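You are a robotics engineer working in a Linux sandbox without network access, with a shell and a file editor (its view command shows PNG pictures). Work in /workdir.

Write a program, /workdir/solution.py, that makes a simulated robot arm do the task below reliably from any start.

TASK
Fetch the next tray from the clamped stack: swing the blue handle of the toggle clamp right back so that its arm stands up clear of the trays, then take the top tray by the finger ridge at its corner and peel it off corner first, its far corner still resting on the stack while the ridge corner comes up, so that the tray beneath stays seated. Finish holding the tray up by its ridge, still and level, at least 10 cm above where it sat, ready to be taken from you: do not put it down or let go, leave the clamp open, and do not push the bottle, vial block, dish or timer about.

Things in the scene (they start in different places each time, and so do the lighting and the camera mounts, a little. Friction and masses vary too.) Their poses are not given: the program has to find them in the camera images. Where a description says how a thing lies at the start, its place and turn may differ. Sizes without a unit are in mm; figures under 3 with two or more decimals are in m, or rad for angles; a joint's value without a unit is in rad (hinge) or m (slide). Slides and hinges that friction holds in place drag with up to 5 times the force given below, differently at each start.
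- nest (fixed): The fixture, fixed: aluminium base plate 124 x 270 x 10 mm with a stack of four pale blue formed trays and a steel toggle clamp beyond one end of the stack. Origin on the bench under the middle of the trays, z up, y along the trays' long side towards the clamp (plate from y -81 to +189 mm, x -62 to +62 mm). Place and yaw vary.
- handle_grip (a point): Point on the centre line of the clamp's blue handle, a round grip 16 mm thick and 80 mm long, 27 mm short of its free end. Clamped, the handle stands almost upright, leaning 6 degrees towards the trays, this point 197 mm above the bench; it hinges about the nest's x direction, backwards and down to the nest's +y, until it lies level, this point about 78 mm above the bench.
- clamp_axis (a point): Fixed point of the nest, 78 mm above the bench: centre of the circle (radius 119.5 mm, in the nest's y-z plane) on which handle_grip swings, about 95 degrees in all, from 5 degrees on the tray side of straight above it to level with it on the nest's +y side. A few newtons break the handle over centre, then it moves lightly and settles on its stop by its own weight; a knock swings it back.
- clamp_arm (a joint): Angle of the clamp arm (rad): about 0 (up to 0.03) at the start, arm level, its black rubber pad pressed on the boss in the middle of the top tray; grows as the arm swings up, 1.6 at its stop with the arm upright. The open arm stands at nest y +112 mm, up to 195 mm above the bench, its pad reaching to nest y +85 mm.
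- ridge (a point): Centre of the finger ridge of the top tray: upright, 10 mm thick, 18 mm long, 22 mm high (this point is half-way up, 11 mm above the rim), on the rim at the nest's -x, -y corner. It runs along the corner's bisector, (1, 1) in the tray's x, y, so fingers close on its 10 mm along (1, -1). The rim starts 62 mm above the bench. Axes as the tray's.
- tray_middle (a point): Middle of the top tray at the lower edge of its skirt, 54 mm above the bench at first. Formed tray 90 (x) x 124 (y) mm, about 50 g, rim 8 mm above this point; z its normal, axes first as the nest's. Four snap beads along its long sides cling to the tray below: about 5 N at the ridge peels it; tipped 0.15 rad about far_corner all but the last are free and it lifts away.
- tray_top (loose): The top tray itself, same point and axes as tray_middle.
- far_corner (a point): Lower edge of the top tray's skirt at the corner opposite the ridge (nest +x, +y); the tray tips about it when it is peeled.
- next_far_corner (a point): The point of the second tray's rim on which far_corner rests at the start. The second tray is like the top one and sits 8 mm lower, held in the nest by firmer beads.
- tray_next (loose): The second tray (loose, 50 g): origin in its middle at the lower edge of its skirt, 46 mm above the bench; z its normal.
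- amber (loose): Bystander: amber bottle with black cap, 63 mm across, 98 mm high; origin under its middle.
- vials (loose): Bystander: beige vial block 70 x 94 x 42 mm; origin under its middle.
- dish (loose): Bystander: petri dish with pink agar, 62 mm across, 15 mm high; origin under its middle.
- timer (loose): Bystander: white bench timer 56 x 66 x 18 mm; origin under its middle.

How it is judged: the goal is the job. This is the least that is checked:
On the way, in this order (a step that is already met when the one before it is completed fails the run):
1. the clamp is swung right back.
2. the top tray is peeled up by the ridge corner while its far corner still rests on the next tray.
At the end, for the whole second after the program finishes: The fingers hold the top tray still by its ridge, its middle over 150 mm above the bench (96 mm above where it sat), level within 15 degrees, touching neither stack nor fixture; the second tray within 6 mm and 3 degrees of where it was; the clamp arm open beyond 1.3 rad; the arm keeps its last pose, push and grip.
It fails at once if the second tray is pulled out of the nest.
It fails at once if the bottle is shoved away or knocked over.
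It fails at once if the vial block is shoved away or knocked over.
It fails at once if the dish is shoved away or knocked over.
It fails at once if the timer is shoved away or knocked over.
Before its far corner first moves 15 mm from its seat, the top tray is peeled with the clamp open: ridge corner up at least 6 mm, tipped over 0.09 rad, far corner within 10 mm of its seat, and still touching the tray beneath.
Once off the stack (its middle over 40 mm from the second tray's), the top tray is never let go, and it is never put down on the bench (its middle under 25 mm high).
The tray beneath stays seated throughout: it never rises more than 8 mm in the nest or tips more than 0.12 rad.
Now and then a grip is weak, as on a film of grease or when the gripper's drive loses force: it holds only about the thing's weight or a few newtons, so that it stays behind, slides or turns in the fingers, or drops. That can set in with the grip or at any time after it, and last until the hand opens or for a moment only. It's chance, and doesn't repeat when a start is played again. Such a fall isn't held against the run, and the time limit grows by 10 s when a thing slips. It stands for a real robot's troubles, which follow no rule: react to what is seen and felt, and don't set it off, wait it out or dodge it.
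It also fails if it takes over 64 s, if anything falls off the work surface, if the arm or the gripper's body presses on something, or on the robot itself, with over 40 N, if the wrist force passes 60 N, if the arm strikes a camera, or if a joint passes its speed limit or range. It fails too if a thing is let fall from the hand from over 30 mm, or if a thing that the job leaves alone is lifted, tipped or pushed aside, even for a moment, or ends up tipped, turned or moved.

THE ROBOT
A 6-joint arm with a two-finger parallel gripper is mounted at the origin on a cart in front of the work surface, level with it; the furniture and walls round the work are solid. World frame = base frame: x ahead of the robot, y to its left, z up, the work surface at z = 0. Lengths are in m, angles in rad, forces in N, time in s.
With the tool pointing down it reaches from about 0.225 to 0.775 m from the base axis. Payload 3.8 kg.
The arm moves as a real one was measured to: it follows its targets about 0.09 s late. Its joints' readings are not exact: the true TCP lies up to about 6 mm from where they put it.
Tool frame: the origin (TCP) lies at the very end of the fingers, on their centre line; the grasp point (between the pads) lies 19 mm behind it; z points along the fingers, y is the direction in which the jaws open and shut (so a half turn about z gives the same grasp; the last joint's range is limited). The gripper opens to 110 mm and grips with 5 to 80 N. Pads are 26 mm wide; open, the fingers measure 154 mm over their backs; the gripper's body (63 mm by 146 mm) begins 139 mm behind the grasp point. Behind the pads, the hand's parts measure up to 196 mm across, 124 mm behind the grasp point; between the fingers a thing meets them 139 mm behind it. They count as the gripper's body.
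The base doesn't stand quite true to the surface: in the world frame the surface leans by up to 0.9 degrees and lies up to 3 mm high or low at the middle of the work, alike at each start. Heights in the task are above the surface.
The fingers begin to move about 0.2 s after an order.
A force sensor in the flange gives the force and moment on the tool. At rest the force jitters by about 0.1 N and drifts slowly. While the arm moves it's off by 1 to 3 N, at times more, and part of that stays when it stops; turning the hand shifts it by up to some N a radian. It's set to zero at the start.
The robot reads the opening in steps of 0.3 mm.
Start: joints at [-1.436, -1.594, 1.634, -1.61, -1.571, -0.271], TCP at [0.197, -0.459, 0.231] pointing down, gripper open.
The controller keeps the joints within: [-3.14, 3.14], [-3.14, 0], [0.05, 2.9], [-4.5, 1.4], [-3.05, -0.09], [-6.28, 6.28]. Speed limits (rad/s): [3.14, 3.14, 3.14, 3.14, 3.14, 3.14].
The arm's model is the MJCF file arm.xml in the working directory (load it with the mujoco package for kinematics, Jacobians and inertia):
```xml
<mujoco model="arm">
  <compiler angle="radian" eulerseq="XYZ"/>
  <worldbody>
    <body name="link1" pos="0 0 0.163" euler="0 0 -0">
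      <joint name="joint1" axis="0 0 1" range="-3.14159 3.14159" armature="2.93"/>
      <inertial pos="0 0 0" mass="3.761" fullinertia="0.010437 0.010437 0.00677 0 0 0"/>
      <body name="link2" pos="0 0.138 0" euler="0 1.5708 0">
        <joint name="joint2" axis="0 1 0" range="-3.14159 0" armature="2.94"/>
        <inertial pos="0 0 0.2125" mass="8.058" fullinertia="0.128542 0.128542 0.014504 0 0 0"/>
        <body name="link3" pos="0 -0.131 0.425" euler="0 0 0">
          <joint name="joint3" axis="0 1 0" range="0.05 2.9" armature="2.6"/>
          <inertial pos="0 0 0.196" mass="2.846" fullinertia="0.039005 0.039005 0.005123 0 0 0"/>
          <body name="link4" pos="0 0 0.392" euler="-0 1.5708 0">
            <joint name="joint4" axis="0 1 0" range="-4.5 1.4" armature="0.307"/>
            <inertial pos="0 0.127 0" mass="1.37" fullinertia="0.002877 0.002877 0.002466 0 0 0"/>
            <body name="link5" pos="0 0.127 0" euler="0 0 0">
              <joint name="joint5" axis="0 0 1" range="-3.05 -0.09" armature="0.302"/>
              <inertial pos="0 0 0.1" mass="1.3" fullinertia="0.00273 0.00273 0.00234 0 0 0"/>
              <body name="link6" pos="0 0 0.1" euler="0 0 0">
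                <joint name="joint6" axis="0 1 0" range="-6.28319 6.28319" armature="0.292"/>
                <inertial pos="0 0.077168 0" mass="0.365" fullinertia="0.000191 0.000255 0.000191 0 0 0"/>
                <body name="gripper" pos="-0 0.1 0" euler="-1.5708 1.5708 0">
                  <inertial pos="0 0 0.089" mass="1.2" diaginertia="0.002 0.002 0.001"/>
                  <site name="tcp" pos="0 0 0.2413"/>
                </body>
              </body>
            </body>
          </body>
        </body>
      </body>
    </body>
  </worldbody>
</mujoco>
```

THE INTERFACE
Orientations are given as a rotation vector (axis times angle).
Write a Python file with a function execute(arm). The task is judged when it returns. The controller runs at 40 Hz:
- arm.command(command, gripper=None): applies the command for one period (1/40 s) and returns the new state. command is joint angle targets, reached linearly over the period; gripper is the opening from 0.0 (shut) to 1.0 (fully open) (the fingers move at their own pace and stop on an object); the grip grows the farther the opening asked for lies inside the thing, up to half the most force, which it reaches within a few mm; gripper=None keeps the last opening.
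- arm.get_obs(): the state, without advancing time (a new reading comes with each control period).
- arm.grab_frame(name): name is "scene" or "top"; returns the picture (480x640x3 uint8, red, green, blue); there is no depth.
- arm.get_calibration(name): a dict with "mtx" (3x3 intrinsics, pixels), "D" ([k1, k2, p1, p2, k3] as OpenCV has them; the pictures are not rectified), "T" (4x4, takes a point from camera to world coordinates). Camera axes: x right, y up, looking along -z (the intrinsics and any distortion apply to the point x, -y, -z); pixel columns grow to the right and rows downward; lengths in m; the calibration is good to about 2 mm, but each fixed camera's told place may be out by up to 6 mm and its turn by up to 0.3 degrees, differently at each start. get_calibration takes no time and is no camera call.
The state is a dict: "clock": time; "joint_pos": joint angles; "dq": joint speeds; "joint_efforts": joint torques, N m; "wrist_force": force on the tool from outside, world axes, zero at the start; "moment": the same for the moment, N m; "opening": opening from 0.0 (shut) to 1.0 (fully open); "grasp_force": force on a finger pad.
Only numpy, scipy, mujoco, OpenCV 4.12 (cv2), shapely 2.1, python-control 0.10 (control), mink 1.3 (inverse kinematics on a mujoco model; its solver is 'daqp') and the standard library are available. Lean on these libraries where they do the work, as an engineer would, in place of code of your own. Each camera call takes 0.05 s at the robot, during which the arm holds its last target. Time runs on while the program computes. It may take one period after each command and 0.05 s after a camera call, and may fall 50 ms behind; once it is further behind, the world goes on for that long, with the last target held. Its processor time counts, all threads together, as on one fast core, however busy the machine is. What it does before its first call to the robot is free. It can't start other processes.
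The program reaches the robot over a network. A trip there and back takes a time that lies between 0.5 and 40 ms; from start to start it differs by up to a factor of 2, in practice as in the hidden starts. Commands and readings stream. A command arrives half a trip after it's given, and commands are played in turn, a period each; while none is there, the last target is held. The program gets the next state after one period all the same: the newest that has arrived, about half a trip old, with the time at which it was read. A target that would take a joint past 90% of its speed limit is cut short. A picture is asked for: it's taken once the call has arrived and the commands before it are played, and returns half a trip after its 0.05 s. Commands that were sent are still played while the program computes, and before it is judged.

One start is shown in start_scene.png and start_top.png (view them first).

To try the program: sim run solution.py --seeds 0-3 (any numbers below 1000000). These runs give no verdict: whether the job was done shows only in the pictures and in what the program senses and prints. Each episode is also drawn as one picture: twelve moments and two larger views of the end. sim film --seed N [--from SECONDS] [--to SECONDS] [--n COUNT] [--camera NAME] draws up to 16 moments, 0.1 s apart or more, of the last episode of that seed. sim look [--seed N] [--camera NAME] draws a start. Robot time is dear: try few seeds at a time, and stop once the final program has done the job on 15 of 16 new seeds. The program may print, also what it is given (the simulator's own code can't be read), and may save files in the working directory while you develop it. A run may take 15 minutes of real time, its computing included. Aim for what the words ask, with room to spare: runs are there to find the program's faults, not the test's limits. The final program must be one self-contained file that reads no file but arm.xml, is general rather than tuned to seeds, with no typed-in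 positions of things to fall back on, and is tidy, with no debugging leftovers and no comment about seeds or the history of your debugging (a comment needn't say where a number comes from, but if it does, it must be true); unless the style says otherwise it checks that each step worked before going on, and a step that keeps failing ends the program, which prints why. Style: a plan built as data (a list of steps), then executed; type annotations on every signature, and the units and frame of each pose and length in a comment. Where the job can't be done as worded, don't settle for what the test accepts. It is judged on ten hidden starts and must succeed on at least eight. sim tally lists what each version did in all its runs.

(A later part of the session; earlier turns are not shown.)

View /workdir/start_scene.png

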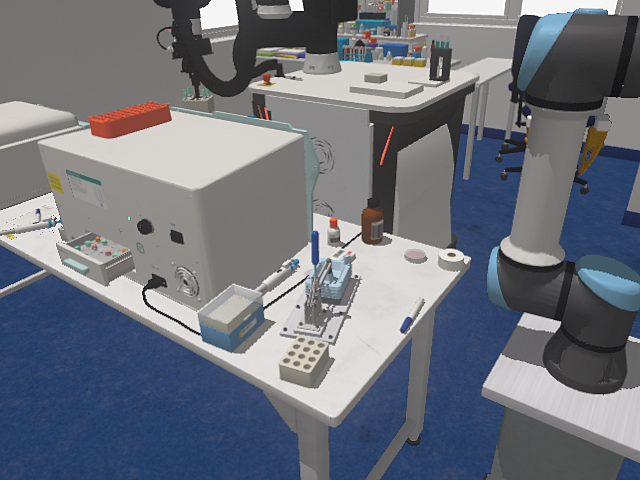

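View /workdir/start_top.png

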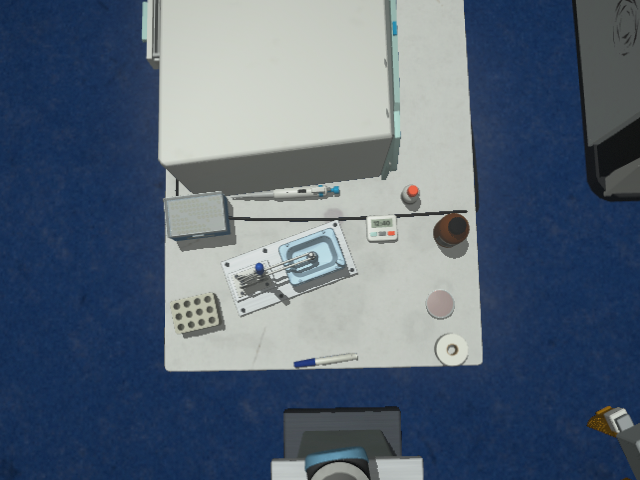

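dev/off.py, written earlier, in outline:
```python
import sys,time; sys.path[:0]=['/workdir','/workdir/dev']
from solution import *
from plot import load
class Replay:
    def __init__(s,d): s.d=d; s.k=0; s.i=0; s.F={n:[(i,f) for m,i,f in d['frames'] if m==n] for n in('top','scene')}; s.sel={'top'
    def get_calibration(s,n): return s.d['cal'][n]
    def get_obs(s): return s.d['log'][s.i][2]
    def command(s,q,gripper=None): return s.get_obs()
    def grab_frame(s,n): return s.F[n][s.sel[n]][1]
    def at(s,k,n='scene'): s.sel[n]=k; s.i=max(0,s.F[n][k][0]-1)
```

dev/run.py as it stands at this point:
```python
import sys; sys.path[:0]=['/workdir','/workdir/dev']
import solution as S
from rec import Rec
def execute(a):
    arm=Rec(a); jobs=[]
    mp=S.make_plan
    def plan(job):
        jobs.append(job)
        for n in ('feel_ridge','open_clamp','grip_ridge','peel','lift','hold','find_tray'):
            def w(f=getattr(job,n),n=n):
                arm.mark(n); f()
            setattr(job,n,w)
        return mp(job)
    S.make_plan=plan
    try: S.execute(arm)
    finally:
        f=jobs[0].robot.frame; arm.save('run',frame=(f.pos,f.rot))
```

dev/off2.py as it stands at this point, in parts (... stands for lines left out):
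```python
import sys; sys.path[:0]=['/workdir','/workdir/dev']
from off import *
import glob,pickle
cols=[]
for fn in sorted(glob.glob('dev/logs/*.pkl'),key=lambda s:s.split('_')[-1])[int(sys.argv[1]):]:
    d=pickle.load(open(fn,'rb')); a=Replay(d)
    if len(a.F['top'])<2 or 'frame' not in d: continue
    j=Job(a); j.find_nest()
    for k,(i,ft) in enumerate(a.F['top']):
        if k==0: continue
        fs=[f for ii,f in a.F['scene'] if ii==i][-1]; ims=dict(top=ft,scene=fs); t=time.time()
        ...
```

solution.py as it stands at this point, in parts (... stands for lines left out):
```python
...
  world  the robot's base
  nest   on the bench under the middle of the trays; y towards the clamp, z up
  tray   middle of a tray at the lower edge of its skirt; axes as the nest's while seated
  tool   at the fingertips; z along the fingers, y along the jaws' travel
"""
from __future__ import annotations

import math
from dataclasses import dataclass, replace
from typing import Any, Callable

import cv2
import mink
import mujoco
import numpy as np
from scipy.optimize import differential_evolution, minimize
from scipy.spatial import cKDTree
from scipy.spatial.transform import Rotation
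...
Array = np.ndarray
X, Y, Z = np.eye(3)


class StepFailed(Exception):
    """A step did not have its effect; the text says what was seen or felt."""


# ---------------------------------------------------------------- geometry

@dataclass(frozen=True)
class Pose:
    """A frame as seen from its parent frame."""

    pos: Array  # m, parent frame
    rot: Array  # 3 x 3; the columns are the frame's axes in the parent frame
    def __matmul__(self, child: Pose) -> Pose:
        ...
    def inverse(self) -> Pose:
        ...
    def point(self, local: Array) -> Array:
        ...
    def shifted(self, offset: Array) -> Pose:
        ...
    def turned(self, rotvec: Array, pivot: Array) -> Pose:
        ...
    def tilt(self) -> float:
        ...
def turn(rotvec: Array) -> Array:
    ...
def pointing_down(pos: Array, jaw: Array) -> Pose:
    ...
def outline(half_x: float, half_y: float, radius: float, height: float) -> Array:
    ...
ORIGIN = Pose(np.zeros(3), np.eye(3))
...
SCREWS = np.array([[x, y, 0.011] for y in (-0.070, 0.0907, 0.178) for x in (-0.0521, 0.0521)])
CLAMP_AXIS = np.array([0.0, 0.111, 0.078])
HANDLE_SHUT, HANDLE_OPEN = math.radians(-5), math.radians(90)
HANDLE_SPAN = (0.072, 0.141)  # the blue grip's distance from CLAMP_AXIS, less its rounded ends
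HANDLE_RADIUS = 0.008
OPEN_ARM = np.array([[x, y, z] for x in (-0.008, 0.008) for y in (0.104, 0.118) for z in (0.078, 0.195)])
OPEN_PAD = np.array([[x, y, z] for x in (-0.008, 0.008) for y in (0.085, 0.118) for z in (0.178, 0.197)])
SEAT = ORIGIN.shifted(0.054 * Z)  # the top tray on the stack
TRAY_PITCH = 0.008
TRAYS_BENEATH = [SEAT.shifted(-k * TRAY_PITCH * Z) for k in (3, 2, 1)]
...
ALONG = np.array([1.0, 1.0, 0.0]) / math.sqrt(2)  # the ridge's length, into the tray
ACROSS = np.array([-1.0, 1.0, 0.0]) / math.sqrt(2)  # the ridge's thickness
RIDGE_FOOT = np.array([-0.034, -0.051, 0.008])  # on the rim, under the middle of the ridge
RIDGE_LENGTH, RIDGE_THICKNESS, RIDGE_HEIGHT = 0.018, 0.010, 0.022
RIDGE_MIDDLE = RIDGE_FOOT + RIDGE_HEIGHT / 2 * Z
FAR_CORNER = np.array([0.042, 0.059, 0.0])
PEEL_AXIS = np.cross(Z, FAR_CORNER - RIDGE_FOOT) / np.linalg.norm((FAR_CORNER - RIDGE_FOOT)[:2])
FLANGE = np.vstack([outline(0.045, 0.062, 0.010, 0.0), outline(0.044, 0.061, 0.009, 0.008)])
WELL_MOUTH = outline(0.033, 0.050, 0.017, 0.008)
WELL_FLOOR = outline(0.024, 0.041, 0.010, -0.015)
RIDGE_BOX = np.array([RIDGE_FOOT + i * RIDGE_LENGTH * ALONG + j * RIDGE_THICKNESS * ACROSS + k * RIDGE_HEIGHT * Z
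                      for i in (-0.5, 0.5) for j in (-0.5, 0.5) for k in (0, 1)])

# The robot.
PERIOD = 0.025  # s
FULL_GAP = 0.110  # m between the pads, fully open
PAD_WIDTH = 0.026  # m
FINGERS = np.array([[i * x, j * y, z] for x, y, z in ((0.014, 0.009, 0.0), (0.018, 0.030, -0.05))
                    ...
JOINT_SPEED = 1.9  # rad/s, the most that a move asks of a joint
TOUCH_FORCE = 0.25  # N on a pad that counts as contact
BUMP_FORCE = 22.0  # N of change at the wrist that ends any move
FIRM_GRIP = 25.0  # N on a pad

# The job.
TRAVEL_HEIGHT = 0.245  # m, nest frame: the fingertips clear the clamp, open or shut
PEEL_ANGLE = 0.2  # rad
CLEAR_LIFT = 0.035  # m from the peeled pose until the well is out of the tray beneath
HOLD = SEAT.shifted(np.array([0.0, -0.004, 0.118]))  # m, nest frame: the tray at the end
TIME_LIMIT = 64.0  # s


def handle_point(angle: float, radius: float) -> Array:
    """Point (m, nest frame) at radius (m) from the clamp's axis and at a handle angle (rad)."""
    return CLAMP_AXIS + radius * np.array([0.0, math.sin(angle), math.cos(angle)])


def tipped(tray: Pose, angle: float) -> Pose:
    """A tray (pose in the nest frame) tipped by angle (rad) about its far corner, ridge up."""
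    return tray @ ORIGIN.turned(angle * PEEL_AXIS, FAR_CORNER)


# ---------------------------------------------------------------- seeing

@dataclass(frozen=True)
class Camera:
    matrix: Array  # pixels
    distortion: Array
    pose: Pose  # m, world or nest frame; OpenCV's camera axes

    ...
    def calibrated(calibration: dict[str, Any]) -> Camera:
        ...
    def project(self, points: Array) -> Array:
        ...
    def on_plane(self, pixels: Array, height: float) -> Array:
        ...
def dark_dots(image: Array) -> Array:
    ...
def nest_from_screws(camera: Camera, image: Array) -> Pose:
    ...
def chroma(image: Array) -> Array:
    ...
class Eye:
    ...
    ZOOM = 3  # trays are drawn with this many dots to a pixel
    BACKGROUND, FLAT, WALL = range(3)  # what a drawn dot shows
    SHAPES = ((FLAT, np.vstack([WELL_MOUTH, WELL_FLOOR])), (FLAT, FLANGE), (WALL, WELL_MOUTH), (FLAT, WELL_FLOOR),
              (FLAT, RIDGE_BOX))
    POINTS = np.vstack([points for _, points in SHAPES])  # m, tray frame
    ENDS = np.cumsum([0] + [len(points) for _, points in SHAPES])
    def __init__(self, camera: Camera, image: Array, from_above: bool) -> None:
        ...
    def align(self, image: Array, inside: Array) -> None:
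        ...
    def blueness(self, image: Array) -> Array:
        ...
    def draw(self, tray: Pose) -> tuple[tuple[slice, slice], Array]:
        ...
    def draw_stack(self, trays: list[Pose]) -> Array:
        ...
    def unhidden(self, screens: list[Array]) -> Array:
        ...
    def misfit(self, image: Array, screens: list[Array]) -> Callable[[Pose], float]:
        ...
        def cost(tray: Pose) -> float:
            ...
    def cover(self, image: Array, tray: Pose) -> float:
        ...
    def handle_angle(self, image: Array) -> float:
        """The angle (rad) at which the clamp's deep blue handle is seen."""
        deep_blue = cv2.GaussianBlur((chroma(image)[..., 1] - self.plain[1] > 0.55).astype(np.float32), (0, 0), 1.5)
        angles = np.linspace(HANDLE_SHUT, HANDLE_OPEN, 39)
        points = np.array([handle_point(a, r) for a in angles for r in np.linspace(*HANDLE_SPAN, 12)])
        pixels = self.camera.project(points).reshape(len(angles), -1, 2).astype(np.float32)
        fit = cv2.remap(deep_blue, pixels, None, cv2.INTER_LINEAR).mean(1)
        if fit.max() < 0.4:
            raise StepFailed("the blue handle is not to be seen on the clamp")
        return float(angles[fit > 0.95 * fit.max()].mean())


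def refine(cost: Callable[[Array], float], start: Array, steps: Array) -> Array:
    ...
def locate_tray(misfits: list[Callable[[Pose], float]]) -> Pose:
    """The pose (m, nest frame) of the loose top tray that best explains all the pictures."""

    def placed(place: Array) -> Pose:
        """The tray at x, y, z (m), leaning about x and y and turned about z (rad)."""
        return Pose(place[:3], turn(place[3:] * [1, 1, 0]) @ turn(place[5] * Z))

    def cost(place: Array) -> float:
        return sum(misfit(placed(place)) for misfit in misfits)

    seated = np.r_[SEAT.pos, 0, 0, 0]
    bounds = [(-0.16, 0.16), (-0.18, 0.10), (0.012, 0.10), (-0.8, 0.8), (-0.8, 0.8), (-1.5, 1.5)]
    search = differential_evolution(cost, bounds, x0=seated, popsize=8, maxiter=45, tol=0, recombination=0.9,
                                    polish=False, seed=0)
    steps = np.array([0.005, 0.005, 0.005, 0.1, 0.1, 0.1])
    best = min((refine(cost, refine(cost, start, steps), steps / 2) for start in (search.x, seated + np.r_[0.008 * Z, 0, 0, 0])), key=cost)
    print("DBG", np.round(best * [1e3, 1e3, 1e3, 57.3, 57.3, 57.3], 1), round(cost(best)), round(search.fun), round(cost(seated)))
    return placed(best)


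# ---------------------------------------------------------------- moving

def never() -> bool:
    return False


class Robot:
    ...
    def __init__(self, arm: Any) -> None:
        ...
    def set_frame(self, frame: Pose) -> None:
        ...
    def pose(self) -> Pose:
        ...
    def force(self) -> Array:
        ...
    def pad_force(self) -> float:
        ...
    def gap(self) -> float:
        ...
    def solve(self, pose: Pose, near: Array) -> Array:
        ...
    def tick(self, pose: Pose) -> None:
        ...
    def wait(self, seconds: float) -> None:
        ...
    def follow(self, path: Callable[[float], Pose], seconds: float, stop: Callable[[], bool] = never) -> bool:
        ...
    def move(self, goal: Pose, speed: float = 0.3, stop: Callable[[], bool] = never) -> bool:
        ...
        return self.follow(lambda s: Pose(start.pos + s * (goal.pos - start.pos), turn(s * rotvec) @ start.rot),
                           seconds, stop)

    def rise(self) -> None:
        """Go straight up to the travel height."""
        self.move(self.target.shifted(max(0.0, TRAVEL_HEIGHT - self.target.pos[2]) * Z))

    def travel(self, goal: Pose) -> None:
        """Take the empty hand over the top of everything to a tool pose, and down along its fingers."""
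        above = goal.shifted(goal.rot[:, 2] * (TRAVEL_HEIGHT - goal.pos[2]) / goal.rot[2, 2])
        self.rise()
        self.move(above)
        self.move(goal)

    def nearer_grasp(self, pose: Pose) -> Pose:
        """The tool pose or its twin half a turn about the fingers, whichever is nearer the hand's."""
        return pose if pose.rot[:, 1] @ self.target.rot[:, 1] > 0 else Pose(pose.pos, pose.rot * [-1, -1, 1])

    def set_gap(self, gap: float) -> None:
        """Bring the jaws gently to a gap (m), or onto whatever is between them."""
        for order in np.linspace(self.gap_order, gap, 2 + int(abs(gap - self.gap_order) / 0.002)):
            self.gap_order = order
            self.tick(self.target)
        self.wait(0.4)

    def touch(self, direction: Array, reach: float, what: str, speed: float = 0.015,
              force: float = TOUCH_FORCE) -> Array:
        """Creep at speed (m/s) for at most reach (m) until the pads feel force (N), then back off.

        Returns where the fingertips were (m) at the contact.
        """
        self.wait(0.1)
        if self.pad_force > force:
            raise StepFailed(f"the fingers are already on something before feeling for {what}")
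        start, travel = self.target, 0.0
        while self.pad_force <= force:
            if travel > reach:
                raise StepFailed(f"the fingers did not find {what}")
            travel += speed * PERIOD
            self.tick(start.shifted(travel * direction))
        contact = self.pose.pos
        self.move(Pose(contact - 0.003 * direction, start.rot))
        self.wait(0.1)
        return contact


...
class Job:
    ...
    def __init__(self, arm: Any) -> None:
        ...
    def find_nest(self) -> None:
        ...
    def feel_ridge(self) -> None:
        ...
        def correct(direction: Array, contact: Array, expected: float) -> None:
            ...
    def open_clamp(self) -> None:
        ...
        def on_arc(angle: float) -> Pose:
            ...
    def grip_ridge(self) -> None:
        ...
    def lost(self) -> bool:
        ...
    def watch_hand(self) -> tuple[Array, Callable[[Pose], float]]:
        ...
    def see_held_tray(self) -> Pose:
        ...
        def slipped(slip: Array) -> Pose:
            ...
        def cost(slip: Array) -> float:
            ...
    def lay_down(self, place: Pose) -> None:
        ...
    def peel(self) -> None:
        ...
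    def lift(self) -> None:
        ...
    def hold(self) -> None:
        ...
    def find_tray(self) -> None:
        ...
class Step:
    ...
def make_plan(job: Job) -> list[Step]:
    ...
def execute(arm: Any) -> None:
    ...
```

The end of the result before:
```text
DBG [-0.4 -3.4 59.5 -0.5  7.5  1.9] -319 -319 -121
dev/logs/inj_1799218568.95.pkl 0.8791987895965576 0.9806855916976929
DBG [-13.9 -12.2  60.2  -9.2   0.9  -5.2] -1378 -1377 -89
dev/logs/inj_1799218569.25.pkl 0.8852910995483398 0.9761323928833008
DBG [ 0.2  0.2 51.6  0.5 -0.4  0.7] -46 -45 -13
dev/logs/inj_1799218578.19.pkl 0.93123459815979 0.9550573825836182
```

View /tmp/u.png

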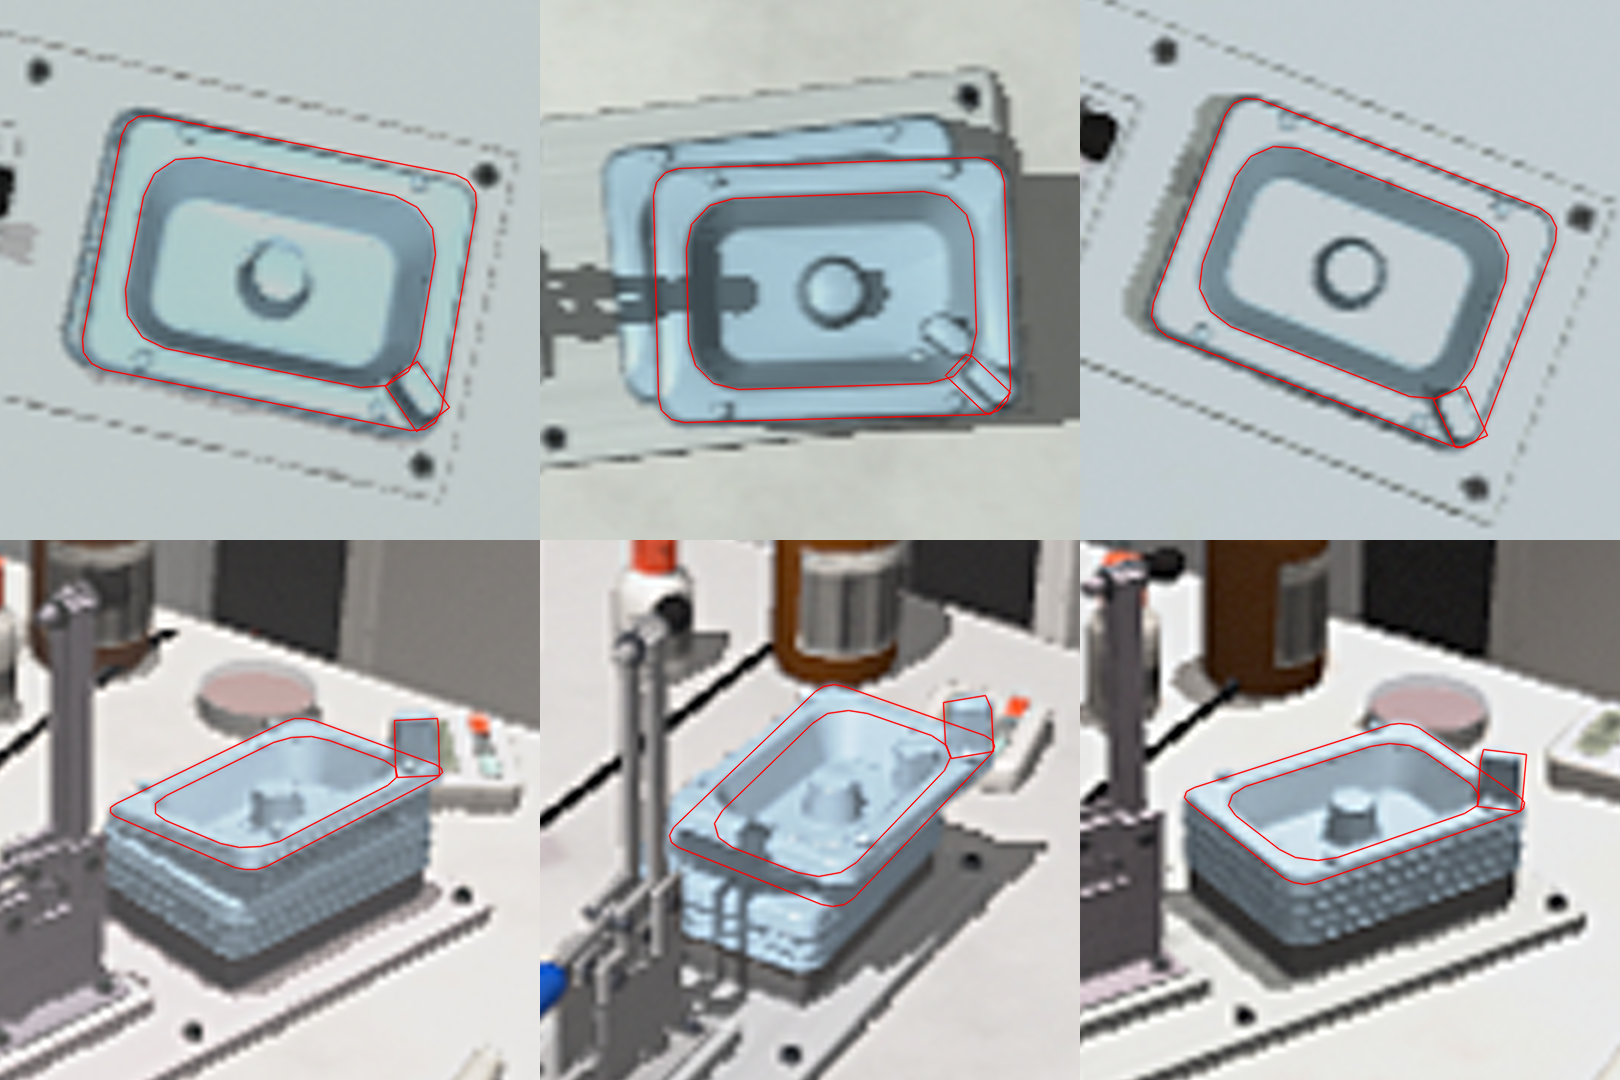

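```bash
cd /workdir && python - <<'E'
s=open('solution.py').read()
s=s.replace('''# ---------------------------------------------------------------- geometry
''','''class GiveUp(StepFailed):
    """A failure after which trying again would do more harm than good."""


# ---------------------------------------------------------------- geometry
''')
s=s.replace("FLANGE = np.vstack([outline(0.045, 0.062, 0.010, 0.0), outline(0.044, 0.061, 0.009, 0.008)])","FLANGE = np.vstack([outline(0.0445, 0.0615, 0.010, 0.0), outline(0.043, 0.060, 0.009, 0.008)])")
s=s.replace('''CLEAR_LIFT = 0.035  # m from the peeled pose until the well is out of the tray beneath
''','''CLEAR_HEIGHT = 0.080  # m, nest frame: a tray wholly above this is clear of the stack
REGRIP_GAP = 0.028  # m between the pads round a ridge whose place is well known
''').replace("REGRIP_GAP","NARROW_GAP").replace("TIME_LIMIT = 64.0  # s\n","")
s=s.replace('''# ---------------------------------------------------------------- seeing
''','''def raised_clear(tray: Pose) -> Pose:
    """A tray (pose in the nest frame) moved straight up until it is clear of the stack."""
    lowest = tray.point(np.vstack([FLANGE, WELL_FLOOR]))[:, 2].min()
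    return tray.shifted(max(0.0, CLEAR_HEIGHT - lowest) * Z)


# ---------------------------------------------------------------- seeing
''')
s=s.replace('''        return float(angles[fit > 0.95 * fit.max()].mean())''','''        return float(angles[fit > 0.95 * fit.max()].max())''')
a=s.index("    seated = np.r_[SEAT.pos"); b=s.index("# ---------------------------------------------------------------- moving")
s=s[:a]+'''    on_stack = np.r_[SEAT.pos + 0.004 * Z, 0, 0, 0]
    bounds = [(-0.16, 0.16), (-0.18, 0.10), (0.012, 0.10), (-0.8, 0.8), (-0.8, 0.8), (-1.5, 1.5)]
    search = differential_evolution(cost, bounds, x0=on_stack, popsize=8, maxiter=45, tol=0, recombination=0.9,
                                    polish=False, rng=0)
    steps = np.array([0.005, 0.005, 0.005, 0.1, 0.1, 0.1])
    return placed(min((refine(cost, refine(cost, start, steps), steps / 2) for start in (search.x, on_stack)),
                      key=cost))


'''+s[b:]
a=s.index("    def travel("); b=s.index("    def nearer_grasp")
s=s[:a]+'''    def travel(self, goal: Pose) -> None:
        """Take the empty hand over the top of everything and straight down to a tool pose."""
        self.rise()
        self.move(goal.shifted(max(0.0, TRAVEL_HEIGHT - goal.pos[2]) * Z))
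        self.move(goal)

'''+s[b:]
a=s.index("    def touch(")
s=s[:a]+'''    def creep(self, direction: Array, reach: float, speed: float, force: float = TOUCH_FORCE) -> Array | None:
        """Go up to reach (m) at a steady speed (m/s), but back off as soon as the pads feel force (N).

        Returns where the fingertips were (m) at the contact, or None if there was none.
        """
        start = self.target
        for travel in np.linspace(0, reach, math.ceil(reach / speed / PERIOD) + 1)[1:]:
            self.tick(start.shifted(travel * direction))
            if self.pad_force > force:
                contact = self.pose.pos
                self.move(Pose(contact - 0.003 * direction, start.rot))
                self.wait(0.2)
                return contact
        return None

    def touch(self, direction: Array, reach: float, what: str, speed: float = 0.015,
              force: float = TOUCH_FORCE) -> Array:
        """Like creep, for a thing that has to be there."""
        if self.pad_force > force:
            raise StepFailed(f"the fingers are already on something before feeling for {what}")
        contact = self.creep(direction, reach, speed, force)
        if contact is None:
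            raise StepFailed(f"the fingers did not find {what}")
        return contact


# ---------------------------------------------------------------- the job

class Job:
    """The steps of the task and what they have learnt. Poses are in m, nest frame, unless noted."""

    def __init__(self, arm: Any) -> None:
        self.arm = arm
        self.robot = Robot(arm)
        self.start = self.robot.target.pos  # m, world frame; here the arm is out of the cameras' way
        self.eyes: dict[str, Eye] = {}
        self.straddle = 0.050  # m between the pads when they first go down round the ridge
        self.handle = HANDLE_SHUT  # rad
        self.tray = SEAT  # where the top tray lies until it is picked up
        self.seated = True  # whether that is squarely on the stack
        self.hand_on_tray = ORIGIN  # the tool's pose (m, tray frame) in the grip
        self.lifted = False

    def find_nest(self) -> None:
        """Find the nest with the top camera, and place both cameras in its frame."""
        images = {name: self.arm.grab_frame(name) for name in ("top", "scene")}
        cameras = {name: Camera.calibrated(self.arm.get_calibration(name)) for name in images}
        nest = nest_from_screws(cameras["top"], images["top"])
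        for name, camera in cameras.items():
            self.eyes[name] = Eye(replace(camera, pose=nest.inverse() @ camera.pose), images[name], name == "top")
        if self.eyes["scene"].cover(images["scene"], SEAT) < 0.35:
            raise StepFailed("no pale blue tray is to be seen on the nest")
        self.robot.set_frame(nest)

    def feel_ridge(self) -> None:
        """Touch the rim and two faces of the ridge, and move the nest frame to where they are felt."""
        robot, foot = self.robot, SEAT.point(RIDGE_FOOT)
        hand = pointing_down(foot, ACROSS)
        astride = hand.shifted(0.005 * Z)

        def correct(direction: Array, contact: Array, expected: float) -> None:
            """The fingertips' contact (m) was expected this far (m) from the ridge's foot."""
            error = (contact - foot) @ direction - expected
            robot.set_frame(robot.frame @ ORIGIN.shifted(error * direction))

        robot.gap_order = self.straddle
        robot.travel(hand.shifted(0.012 * ALONG + 0.036 * Z))  # set in from the corner, to land on the rim
        if robot.creep(-Z, 0.022, 0.025) is not None:
            self.straddle += 0.016
            raise StepFailed("a finger came down on top of the ridge")
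        correct(Z, robot.touch(-Z, 0.026, "the rim"), 0.0)

        play = (robot.gap - RIDGE_THICKNESS) / 2
        robot.move(astride)
        correct(ACROSS, robot.touch(ACROSS, 2 * play, "the ridge's side"), play)

        abreast = (RIDGE_LENGTH + PAD_WIDTH) / 2
        robot.move(astride)
        robot.move(astride.shifted(-(abreast + 0.018) * ALONG))
        robot.set_gap(0.002)
        correct(ALONG, robot.touch(ALONG, 0.036, "the ridge's end"), -abreast)

    def see_handle(self) -> None:
        """Take the hand up out of the way and see how the handle stands."""
        self.robot.rise()
        self.handle = self.eyes["scene"].handle_angle(self.arm.grab_frame("scene"))

    def open_clamp(self) -> None:
        """Push the handle round with the back of the shut fingers, and press it onto its stop."""
        robot = self.robot

        def on_arc(angle: float) -> Pose:
            """The hand at a handle angle (rad), set so that it is narrow across the clamp."""
            return pointing_down(handle_point(angle, 0.115), Y)

        first, last = self.handle - math.radians(24), HANDLE_OPEN - math.radians(11)
        robot.travel(on_arc(first))
        if not robot.follow(lambda s: on_arc(first + s * (last - first)), 3.5, lambda: robot.pad_force > 9.0):
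            robot.move(robot.pose.shifted(0.005 * (Z - Y)))
            raise StepFailed("the handle does not give")
        height = robot.touch(-Z, 0.024, "the handle's stop", force=1.0)[2]
        self.see_handle()
        if height > CLAMP_AXIS[2] + HANDLE_RADIUS + 0.008:
            raise StepFailed("the handle stopped short of level")
        if self.handle < HANDLE_OPEN - math.radians(12):
            raise StepFailed("the handle did not stay down")

    def grip_ridge(self) -> None:
        """Go down round the ridge until the fingertips are just above the rim, and grip it."""
        robot, normal = self.robot, self.tray.rot[:, 2]
        hand = robot.nearer_grasp(self.tray @ pointing_down(RIDGE_FOOT, ACROSS))
        robot.gap_order = NARROW_GAP
        robot.travel(hand.shifted(0.030 * normal))
        if robot.creep(-normal, 0.024, 0.025) is not None:
            raise StepFailed("a finger came down on the ridge or on something beside it")
        if self.seated:
            error = robot.touch(-Z, 0.016, "the rim", speed=0.010)[2] - hand.pos[2]
            if error < -TRAY_PITCH / 2:
                raise StepFailed("the rim under the fingers is the second tray's")
            self.tray = self.tray.shifted(error * Z)
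            robot.move(hand.shifted((error + 0.001) * Z))
        else:  # a tray lying askew would rock under the fingertips, so they stop short of it
            robot.creep(-normal, 0.003, 0.010)
        robot.set_gap(0.0)
        self.hand_on_tray = self.tray.inverse() @ robot.target
        if abs(robot.gap - RIDGE_THICKNESS) > 0.004:
            raise StepFailed(f"the jaws shut to {robot.gap * 1000:.0f} mm, so not on the ridge")
        if robot.pad_force < FIRM_GRIP:
            raise StepFailed(f"the grip is only {robot.pad_force:.0f} N")

    def lost(self) -> bool:
        """Whether there is nothing between the pads."""
        return self.robot.gap < RIDGE_THICKNESS / 2 or self.robot.pad_force < 0.05

    def watch_hand(self) -> tuple[Array, Callable[[Pose], float]]:
        """A side view of the tray in the hand, and how badly any pose of the tray explains it."""
        self.robot.wait(0.15)
        image = self.arm.grab_frame("scene")
        self.robot.wait(PERIOD)
        if self.lost():
            raise StepFailed("the ridge slipped out of the fingers")
        return image, self.eyes["scene"].misfit(image, [OPEN_ARM, OPEN_PAD, self.robot.pose.point(FINGERS)])

    def see_held_tray(self) -> Pose:
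        """The pose of the held tray, which may have turned or slid between the pads."""
        image, misfit = self.watch_hand()
        expected = self.robot.pose @ self.hand_on_tray.inverse()

        def slipped(slip: Array) -> Pose:
            """The tray after a droop about the jaws (rad) and slides down and inwards (m)."""
            return expected @ ORIGIN.turned(slip[0] * ACROSS, RIDGE_MIDDLE).shifted(slip[2] * ALONG - slip[1] * Z)

        def cost(slip: Array) -> float:
            return misfit(slipped(slip)) + 1e5 * (slip[1:] @ slip[1:])

        guesses = [np.array([droop, slide, 0.0]) for droop in np.arange(-0.48, 1.5, 0.12) for slide in (0.0, 0.01)]
        tray = slipped(refine(cost, min(guesses, key=cost), np.array([0.06, 0.004, 0.003])))
        if self.eyes["scene"].cover(image, tray) < 0.35:
            self.robot.wait(0.2)
            if self.lost():
                raise StepFailed("the tray fell from the fingers")
            raise GiveUp("the ridge is felt between the pads, but the tray is not to be seen there")
        return tray

    def bearing(self) -> Callable[[], bool]:
        """A test for whether the tray, from now on, has come to bear on something beneath it."""
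        free = self.robot.force
        return lambda: (self.robot.force - free)[2] > 6.0

    def lay_down(self, place: Pose) -> None:
        """Undo the peel of a tray from its place."""
        self.robot.follow(lambda s: tipped(place, (1 - s) * PEEL_ANGLE) @ self.hand_on_tray, 1.8, self.bearing())

    def peel(self) -> None:
        """Tip the tray about its far corner, and see that it came with the fingers."""
        robot = self.robot
        robot.follow(lambda s: tipped(self.tray, s * PEEL_ANGLE) @ self.hand_on_tray, 2.2, self.lost)
        _, misfit = self.watch_hand()
        angle = min(np.linspace(0, 1.25 * PEEL_ANGLE, 26), key=lambda a: misfit(tipped(self.tray, a)))
        print(f"The tray is tipped {angle:.2f} rad, gripped with {robot.pad_force:.0f} N.")
        if angle < 0.65 * PEEL_ANGLE or robot.pad_force < FIRM_GRIP:
            self.lay_down(self.tray)
            raise StepFailed("the grip gave way")

    def lift(self) -> None:
        """Draw the tipped tray straight up out of the one beneath, then raise and level it."""
        self.lifted = True
        for tray, speed in ((raised_clear(tipped(self.tray, PEEL_ANGLE)), 0.03), (HOLD, 0.08)):
            if not self.robot.move(tray @ self.hand_on_tray, speed, self.lost):
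                raise StepFailed("the tray slipped out of the fingers")

    def hold(self) -> None:
        """See that the tray is high, level and still, making up for any slip in the fingers."""
        robot = self.robot
        for _ in range(4):
            tray = self.see_held_tray()
            print(f"The tray is {(tray.pos - SEAT.pos)[2] * 1000:.0f} mm above its seat, "
                  f"{math.degrees(tray.tilt):.0f} deg off level, gripped with {robot.pad_force:.0f} N.")
            if tray.tilt < math.radians(7) and tray.pos[2] > HOLD.pos[2] - 0.010:
                if np.linalg.norm(self.see_held_tray().pos - tray.pos) < 0.003:
                    return
                continue
            hand_on_tray = tray.inverse() @ robot.pose
            if hand_on_tray.tilt < math.pi - MOST_LEAN:
                break
            self.hand_on_tray = hand_on_tray
            robot.move(HOLD @ hand_on_tray, 0.05, self.lost)
        raise StepFailed("the tray will not stay level in the fingers")

    def release(self) -> None:
        """Open the hand for a new grip; a tray that still hangs in it goes back on the stack first."""
        robot = self.robot
        if self.lifted and not self.lost():
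            peeled = tipped(SEAT, PEEL_ANGLE)
            bears = self.bearing()
            if (robot.move(raised_clear(peeled) @ self.hand_on_tray, 0.05, bears)
                    and robot.move(peeled @ self.hand_on_tray, 0.02, bears)):
                self.lay_down(SEAT)
        self.lifted = False
        robot.set_gap(NARROW_GAP)
        if robot.gap < NARROW_GAP - 0.004:
            raise StepFailed("the jaws do not open")
        robot.move(robot.target.shifted(-0.025 * robot.target.rot[:, 2]))

    def find_tray(self) -> None:
        """Take the hand out of the way and find where the top tray has come to lie."""
        robot = self.robot
        robot.rise()
        robot.move(pointing_down(robot.frame.inverse().point(self.start), ACROSS), 0.35)
        images = {name: self.arm.grab_frame(name) for name in self.eyes}
        tray = locate_tray([eye.misfit(images[name], [OPEN_ARM, OPEN_PAD]) for name, eye in self.eyes.items()])
        if self.eyes["scene"].cover(images["scene"], tray) < 0.5:
            raise StepFailed("the tray is not to be seen on or near the stack")
        off_seat = tray.point(FLANGE) - SEAT.point(FLANGE)
        self.seated = bool(np.all(np.abs(off_seat) < [0.004, 0.004, 0.007]))
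        self.tray = SEAT if self.seated else tray
        print(f"The tray lies {np.linalg.norm(tray.pos - SEAT.pos) * 1000:.0f} mm from its seat, "
              f"{math.degrees(tray.tilt):.0f} deg off level.")


# ---------------------------------------------------------------- the plan

@dataclass(frozen=True)
class Step:
    name: str
    run: Callable[[], None]  # raises StepFailed unless it sees or feels that it worked
    tries: int  # the program ends when the step has failed this often
    before_retry: tuple[Step, ...] = ()


def make_plan(job: Job) -> list[Step]:
    start_over = (Step("free the hand", job.release, 2), Step("find the tray again", job.find_tray, 2))
    grip = Step("grip the ridge", job.grip_ridge, 3, start_over)
    peel = Step("peel the tray", job.peel, 3, (*start_over, grip))
    lift = Step("lift the tray", job.lift, 3, (*start_over, grip, peel))
    return [
        Step("find the nest", job.find_nest, 3),
        Step("feel for the ridge", job.feel_ridge, 3),
        Step("open the clamp", job.open_clamp, 3, (Step("see the handle", job.see_handle, 2),)),
        grip,
        peel,
        lift,
        Step("hold the tray level", job.hold, 3, (*start_over, grip, peel, lift)),
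    ]


def execute(arm: Any) -> None:
    pending = make_plan(Job(arm))
    failures: Counter[str] = Counter()
    while pending:
        step = pending.pop(0)
        try:
            step.run()
            print(f"{arm.get_obs()['clock']:5.1f} s  {step.name}: done")
        except StepFailed as reason:
            print(f"{arm.get_obs()['clock']:5.1f} s  {step.name}: FAILED, {reason}")
            failures[step.name] += 1
            if isinstance(reason, GiveUp) or failures[step.name] >= step.tries:
                print(f"Giving up: could not {step.name}, as {reason}.")
                return
            pending[:0] = [*step.before_retry, step]
'''
s=s.replace("import math\n","import math\nfrom collections import Counter\n")
s=s.replace("HOLD = SEAT","MOST_LEAN = math.radians(55)  # of the hand, to level a tray that has turned in it\nHOLD = SEAT")
s=s.replace("def raised_clear","def raised_clear",1)
open('solution.py','w').write(s)
for f in('dev/run.py','dev/inject.py'):
    t=open(f).read().replace("'find_tray'):","'release','find_tray'):"); open(f,'w').write(t)
E
sed -i 's/print(fn,/print(fn,p.pos.round(4),round(p.tilt*57.3,1),/' dev/off2.py; python dev/off2.py -3
cat > dev/off3.py <<'E'
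import sys; sys.path[:0]=['/workdir','/workdir/dev']
from off import *
import glob,pickle
for fn in sorted(glob.glob('dev/logs/run*.pkl'),key=lambda s:s.split('_')[-1]):
    d=pickle.load(open(fn,'rb')); a=Replay(d); j=Job(a); j.find_nest(); e=j.eyes['scene']
    c0=e.cover(a.grab_frame('scene'),SEAT)
    j.robot.set_frame(Pose(*d['frame'])); r=j.robot; r.tick=lambda p:None
    M={m:i for i,m in d['marks']}; a.i=M['peel']-1; r.state=a.get_obs(); j.hand_on_tray=SEAT.inverse()@r.pose
    k=[n for n,(i,f) in enumerate(a.F['scene']) if M['peel']<i<=M['lift']][0]; a.at(k); r.state=a.get_obs()
    _,mf=j.watch_hand(); ang=min(np.linspace(0,.25,26),key=lambda x:mf(tipped(SEAT,x)))
    a.at(len(a.F['scene'])-1); r.state=a.get_obs(); p=j.see_held_tray()
    print(fn[-18:],'cover0 %.2f'%c0,'peel %.2f'%ang,p.pos.round(4),'tilt %.1f'%(p.tilt*57.3),'cover %.2f'%e.cover(a.grab_frame('scene'),p),e.blue.round(2))
E
python dev/off3.py
```

```text
dev/logs/inj_1799218568.95.pkl [-0.0004 -0.0035  0.0606] 7.4 0.8882303237915039 0.9803619384765625
dev/logs/inj_1799218569.25.pkl [-0.0138 -0.012   0.0649] 5.1 0.9011430740356445 0.975618839263916
dev/logs/inj_1799218578.19.pkl [0.0002 0.0007 0.0537] 1.0 0.8825860023498535 0.9541752338409424
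_1799218385.78.pkl cover0 0.75 peel 0.19 [ 0.0002 -0.004   0.1729] tilt 1.1 cover 0.88 [0.13 0.21]
_1799218386.71.pkl cover0 0.75 peel 0.19 [ 0.0006 -0.0036  0.172 ] tilt 0.2 cover 0.88 [0.13 0.2 ]
_1799218386.76.pkl cover0 0.79 peel 0.20 [ 0.0006 -0.0036  0.1737] tilt 1.4 cover 0.86 [0.11 0.19]
_1799218389.03.pkl cover0 0.74 peel 0.20 [-0.0002 -0.0043  0.1722] tilt 0.4 cover 0.88 [0.11 0.17]
```

```bash
cd /workdir && r(){ echo "{\"default\":$2}" > dev/inject.json; sim run dev/inject.py --seeds $1; }
r 6 '{"step":"lift","after":1.65,"gap":10.05,"dur":30}'
r 8 '{"step":"lift","after":1.3,"gap":9.97,"dur":0.22,"n":100}'
r 9 '{"step":"lift","after":1.0,"gap":10.05,"dur":30}'; python dev/off2.py -3
```

View /tmp/u.png

```text
seed 6: ran (43.37 s, 0.99 s of it while the program computed)
  peaks (forces smoothed over 0.04 s; joint_speed as a share of its limit): {'wrist_N': 8.69, 'joint_speed': 0.58}
  printed:
    0.4503 {'step': 'lift', 'after': 1.65, 'gap': 10.05, 'dur': 30}
      0.3 s  find the nest: done
     10.7 s  feel for the ridge: done
     18.8 s  open the clamp: done
     24.1 s  grip the ridge: done
    The tray is tipped 0.20 rad, gripped with 40 N.
     26.6 s  peel the tray: done
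     28.5 s  lift the tray: done
     28.8 s  hold the tray level: FAILED, the ridge slipped out of the fingers
     29.9 s  free the hand: done
    The tray lies 46 mm from its seat, 1 deg off level.
     32.7 s  find the tray again: done
     37.4 s  grip the ridge: done
    The tray is tipped 0.21 rad, gripped with 40 N.
     39.9 s  peel the tray: done
     41.5 s  lift the tray: done
    The tray is 119 mm above its seat, 0 deg off level, gripped with 40 N.
     42.0 s  hold the tray level: done
    log dev/logs/inj_1799218885.38.pkl
seed 6 drawn, picture: /workdir/pics/film_14_6.png
1 run
seed 8: ran (31.29 s, 0.17 s of it while the program computed)
  peaks (forces smoothed over 0.04 s; joint_speed as a share of its limit): {'wrist_N': 6.79, 'joint_speed': 0.59}
  printed:
    0.4414 {'step': 'lift', 'after': 1.3, 'gap': 9.97, 'dur': 0.22, 'n': 100}
      0.3 s  find the nest: done
     10.5 s  feel for the ridge: done
     18.8 s  open the clamp: done
     24.1 s  grip the ridge: done
    The tray is tipped 0.19 rad, gripped with 40 N.
     26.6 s  peel the tray: done
     28.5 s  lift the tray: done
    The tray is 95 mm above its seat, 21 deg off level, gripped with 40 N.
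    The tray is 118 mm above its seat, 2 deg off level, gripped with 40 N.
     29.9 s  hold the tray level: done
    log dev/logs/inj_1799218930.55.pkl
seed 8 drawn, picture: /workdir/pics/film_15_8.png
1 run
seed 9: ran (2.17 s, 0.33 s of it while the program computed)
  peaks (forces smoothed over 0.04 s; joint_speed as a share of its limit): {'wrist_N': 0.05, 'joint_speed': 0.0}
  printed:
    0.4401 {'step': 'lift', 'after': 1.0, 'gap': 10.05, 'dur': 30}
      0.3 s  find the nest: FAILED, no pale blue tray is to be seen on the nest
      0.6 s  find the nest: FAILED, no pale blue tray is to be seen on the nest
      0.8 s  find the nest: FAILED, no pale blue tray is to be seen on the nest
    Giving up: could not find the nest, as no pale blue tray is to be seen on the nest.
    log dev/logs/inj_1799218942.13.pkl
1 run
dev/logs/inj_1799218885.38.pkl [-0.0334 -0.0291  0.0683] 1.4 0.8400743007659912 0.9752944707870483
Traceback (most recent call last):
  File "/workdir/dev/off2.py", line 8, in <module>
    j=Job(a); j.find_nest()
  File "/workdir/solution.py", line 513, in __init__
    self.robot = Robot(arm)
                 ~~~~~^^^^^
  File "/workdir/solution.py", line 377, in __init__
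    self.state = arm.get_obs()
                 ~~~~~~~~~~~^^
  File "/workdir/dev/off.py", line 7, in get_obs
    def get_obs(s): return s.d['log'][s.i][2]
                           ~~~~~~~~~~^^^^^
IndexError: list index out of range
```

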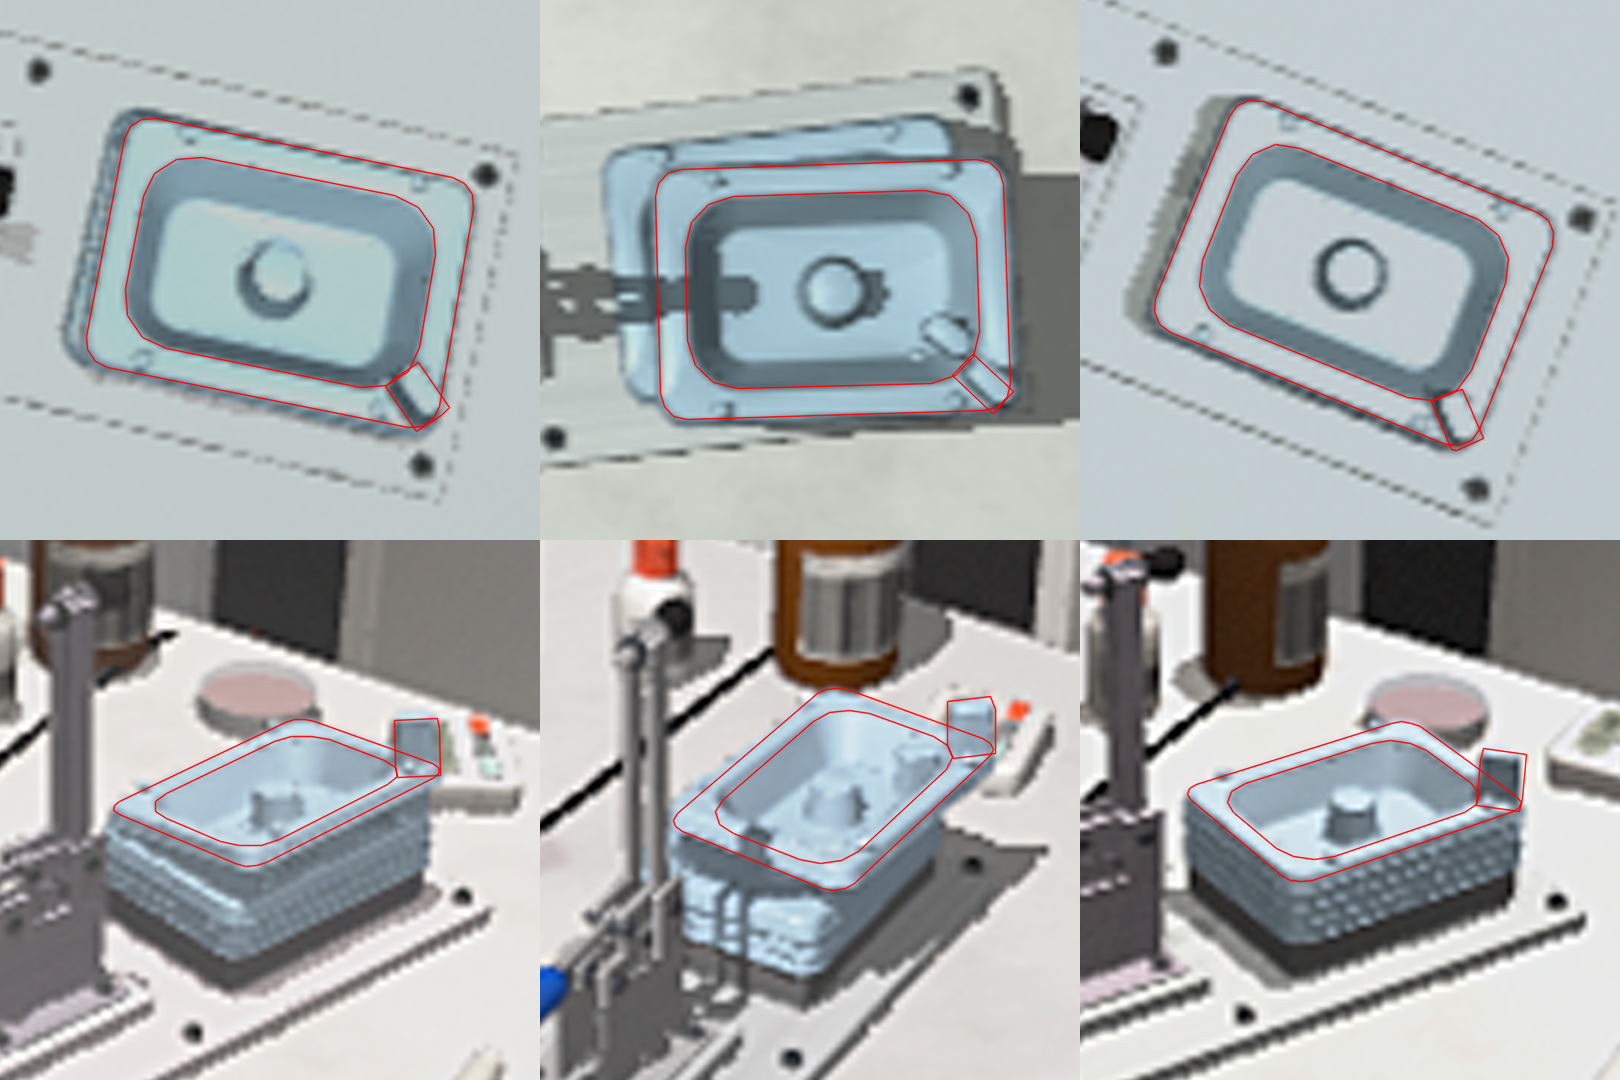

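```bash
cd /workdir && cat > dev/off4.py <<'E'
import sys; sys.path[:0]=['/workdir','/workdir/dev']
from off import *
import glob,pickle
seen=set(); cols=[]
for fn in sorted(glob.glob('dev/logs/*.pkl'),key=lambda s:s.split('_')[-1]):
    d=pickle.load(open(fn,'rb')); key='%.4f'%d['cal']['top']['T'][0,3]
    if key in seen: continue
    seen.add(key); a=Replay(d)
    ims={n:a.grab_frame(n) for n in('top','scene')}; cams={n:Camera.calibrated(d['cal'][n]) for n in ims}
    nest=nest_from_screws(cams['top'],ims['top']); col=[]
    for n in ('scene','top'):
        e=Eye(replace(cams[n],pose=nest.inverse()@cams[n].pose),ims[n],n=='top')
        print(key,n,'shift',(e.camera.matrix-cams[n].matrix)[:2,2].round(1),'blue',e.blue.round(2),'plain',e.plain.round(2),'cover %.2f'%e.cover(ims[n],SEAT),'greys %d %d'%(e.wall_grey,e.flat_grey),'flatblue %.2f'%e.flat_blueness,end=' | ')
        col+=[overlay(e,ims[n],[SEAT],3,35),overlay(e,np.repeat((e.blueness(ims[n])*255).astype(np.uint8)[...,None],3,2),[SEAT],3,35)]
    print(); cols.append(np.vstack(col))
cv2.imwrite('/tmp/u.png',np.hstack(cols[-9:]))
E
python dev/off4.py
```

View /tmp/u.png

```text
0.4662 scene shift [4.5 1. ] blue [0.12 0.18] plain [-0.01 -0.01] cover 0.73 greys 186 169 flatblue 1.00 | 0.4662 top shift [0. 0.] blue [0.15 0.26] plain [0.03 0.  ] cover 0.94 greys 120 181 flatblue 1.00 | 
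0.4660 scene shift [-1.3 -0.3] blue [0.12 0.2 ] plain [-0.02 -0.06] cover 0.74 greys 162 139 flatblue 1.00 | 0.4660 top shift [0. 0.] blue [0.15 0.25] plain [ 0.02 -0.04] cover 0.94 greys 116 179 flatblue 1.00 | 
0.4674 scene shift [-2.5  0. ] blue [0.13 0.21] plain [-0.01 -0.01] cover 0.75 greys 167 138 flatblue 1.00 | 0.4674 top shift [0. 0.] blue [0.15 0.25] plain [0.03 0.03] cover 0.85 greys 121 202 flatblue 0.93 | 
0.4682 scene shift [-1.5 -1.5] blue [0.13 0.2 ] plain [-0.02 -0.03] cover 0.75 greys 173 134 flatblue 1.00 | 0.4682 top shift [0. 0.] blue [0.14 0.22] plain [0.04 0.04] cover 0.45 greys 128 193 flatblue 0.00 | 
0.4425 scene shift [-2.5 -1. ] blue [0.11 0.19] plain [ 0.   -0.02] cover 0.79 greys 162 111 flatblue 1.00 | 0.4425 top shift [0. 0.] blue [0.11 0.16] plain [0.05 0.07] cover 0.40 greys 124 201 flatblue 0.00 | 
0.4521 scene shift [1.5 4. ] blue [0.11 0.17] plain [-0.01 -0.02] cover 0.74 greys 203 178 flatblue 1.00 | 0.4521 top shift [0. 0.] blue [0.14 0.23] plain [0.03 0.01] cover 0.93 greys 115 176 flatblue 1.00 | 
0.4503 scene shift [-2.7 -0.7] blue [0.12 0.18] plain [-0.02 -0.01] cover 0.73 greys 175 150 flatblue 1.00 | 0.4503 top shift [0. 0.] blue [0.13 0.22] plain [0.02 0.02] cover 0.44 greys 124 179 flatblue 0.00 | 
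0.4414 scene shift [-2. -2.] blue [0.09 0.15] plain [-0.02 -0.05] cover 0.76 greys 181 147 flatblue 1.00 | 0.4414 top shift [0. 0.] blue [0.09 0.1 ] plain [0.07 0.09] cover 0.40 greys 130 206 flatblue 0.00 | 
0.4401 scene shift [-12.    7.5] blue [0.03 0.06] plain [-0.01 -0.02] cover 0.26 greys 154 123 flatblue 0.00 | 0.4401 top shift [0. 0.] blue [0.15 0.24] plain [0.03 0.01] cover 0.52 greys 121 196 flatblue 0.16 |
```

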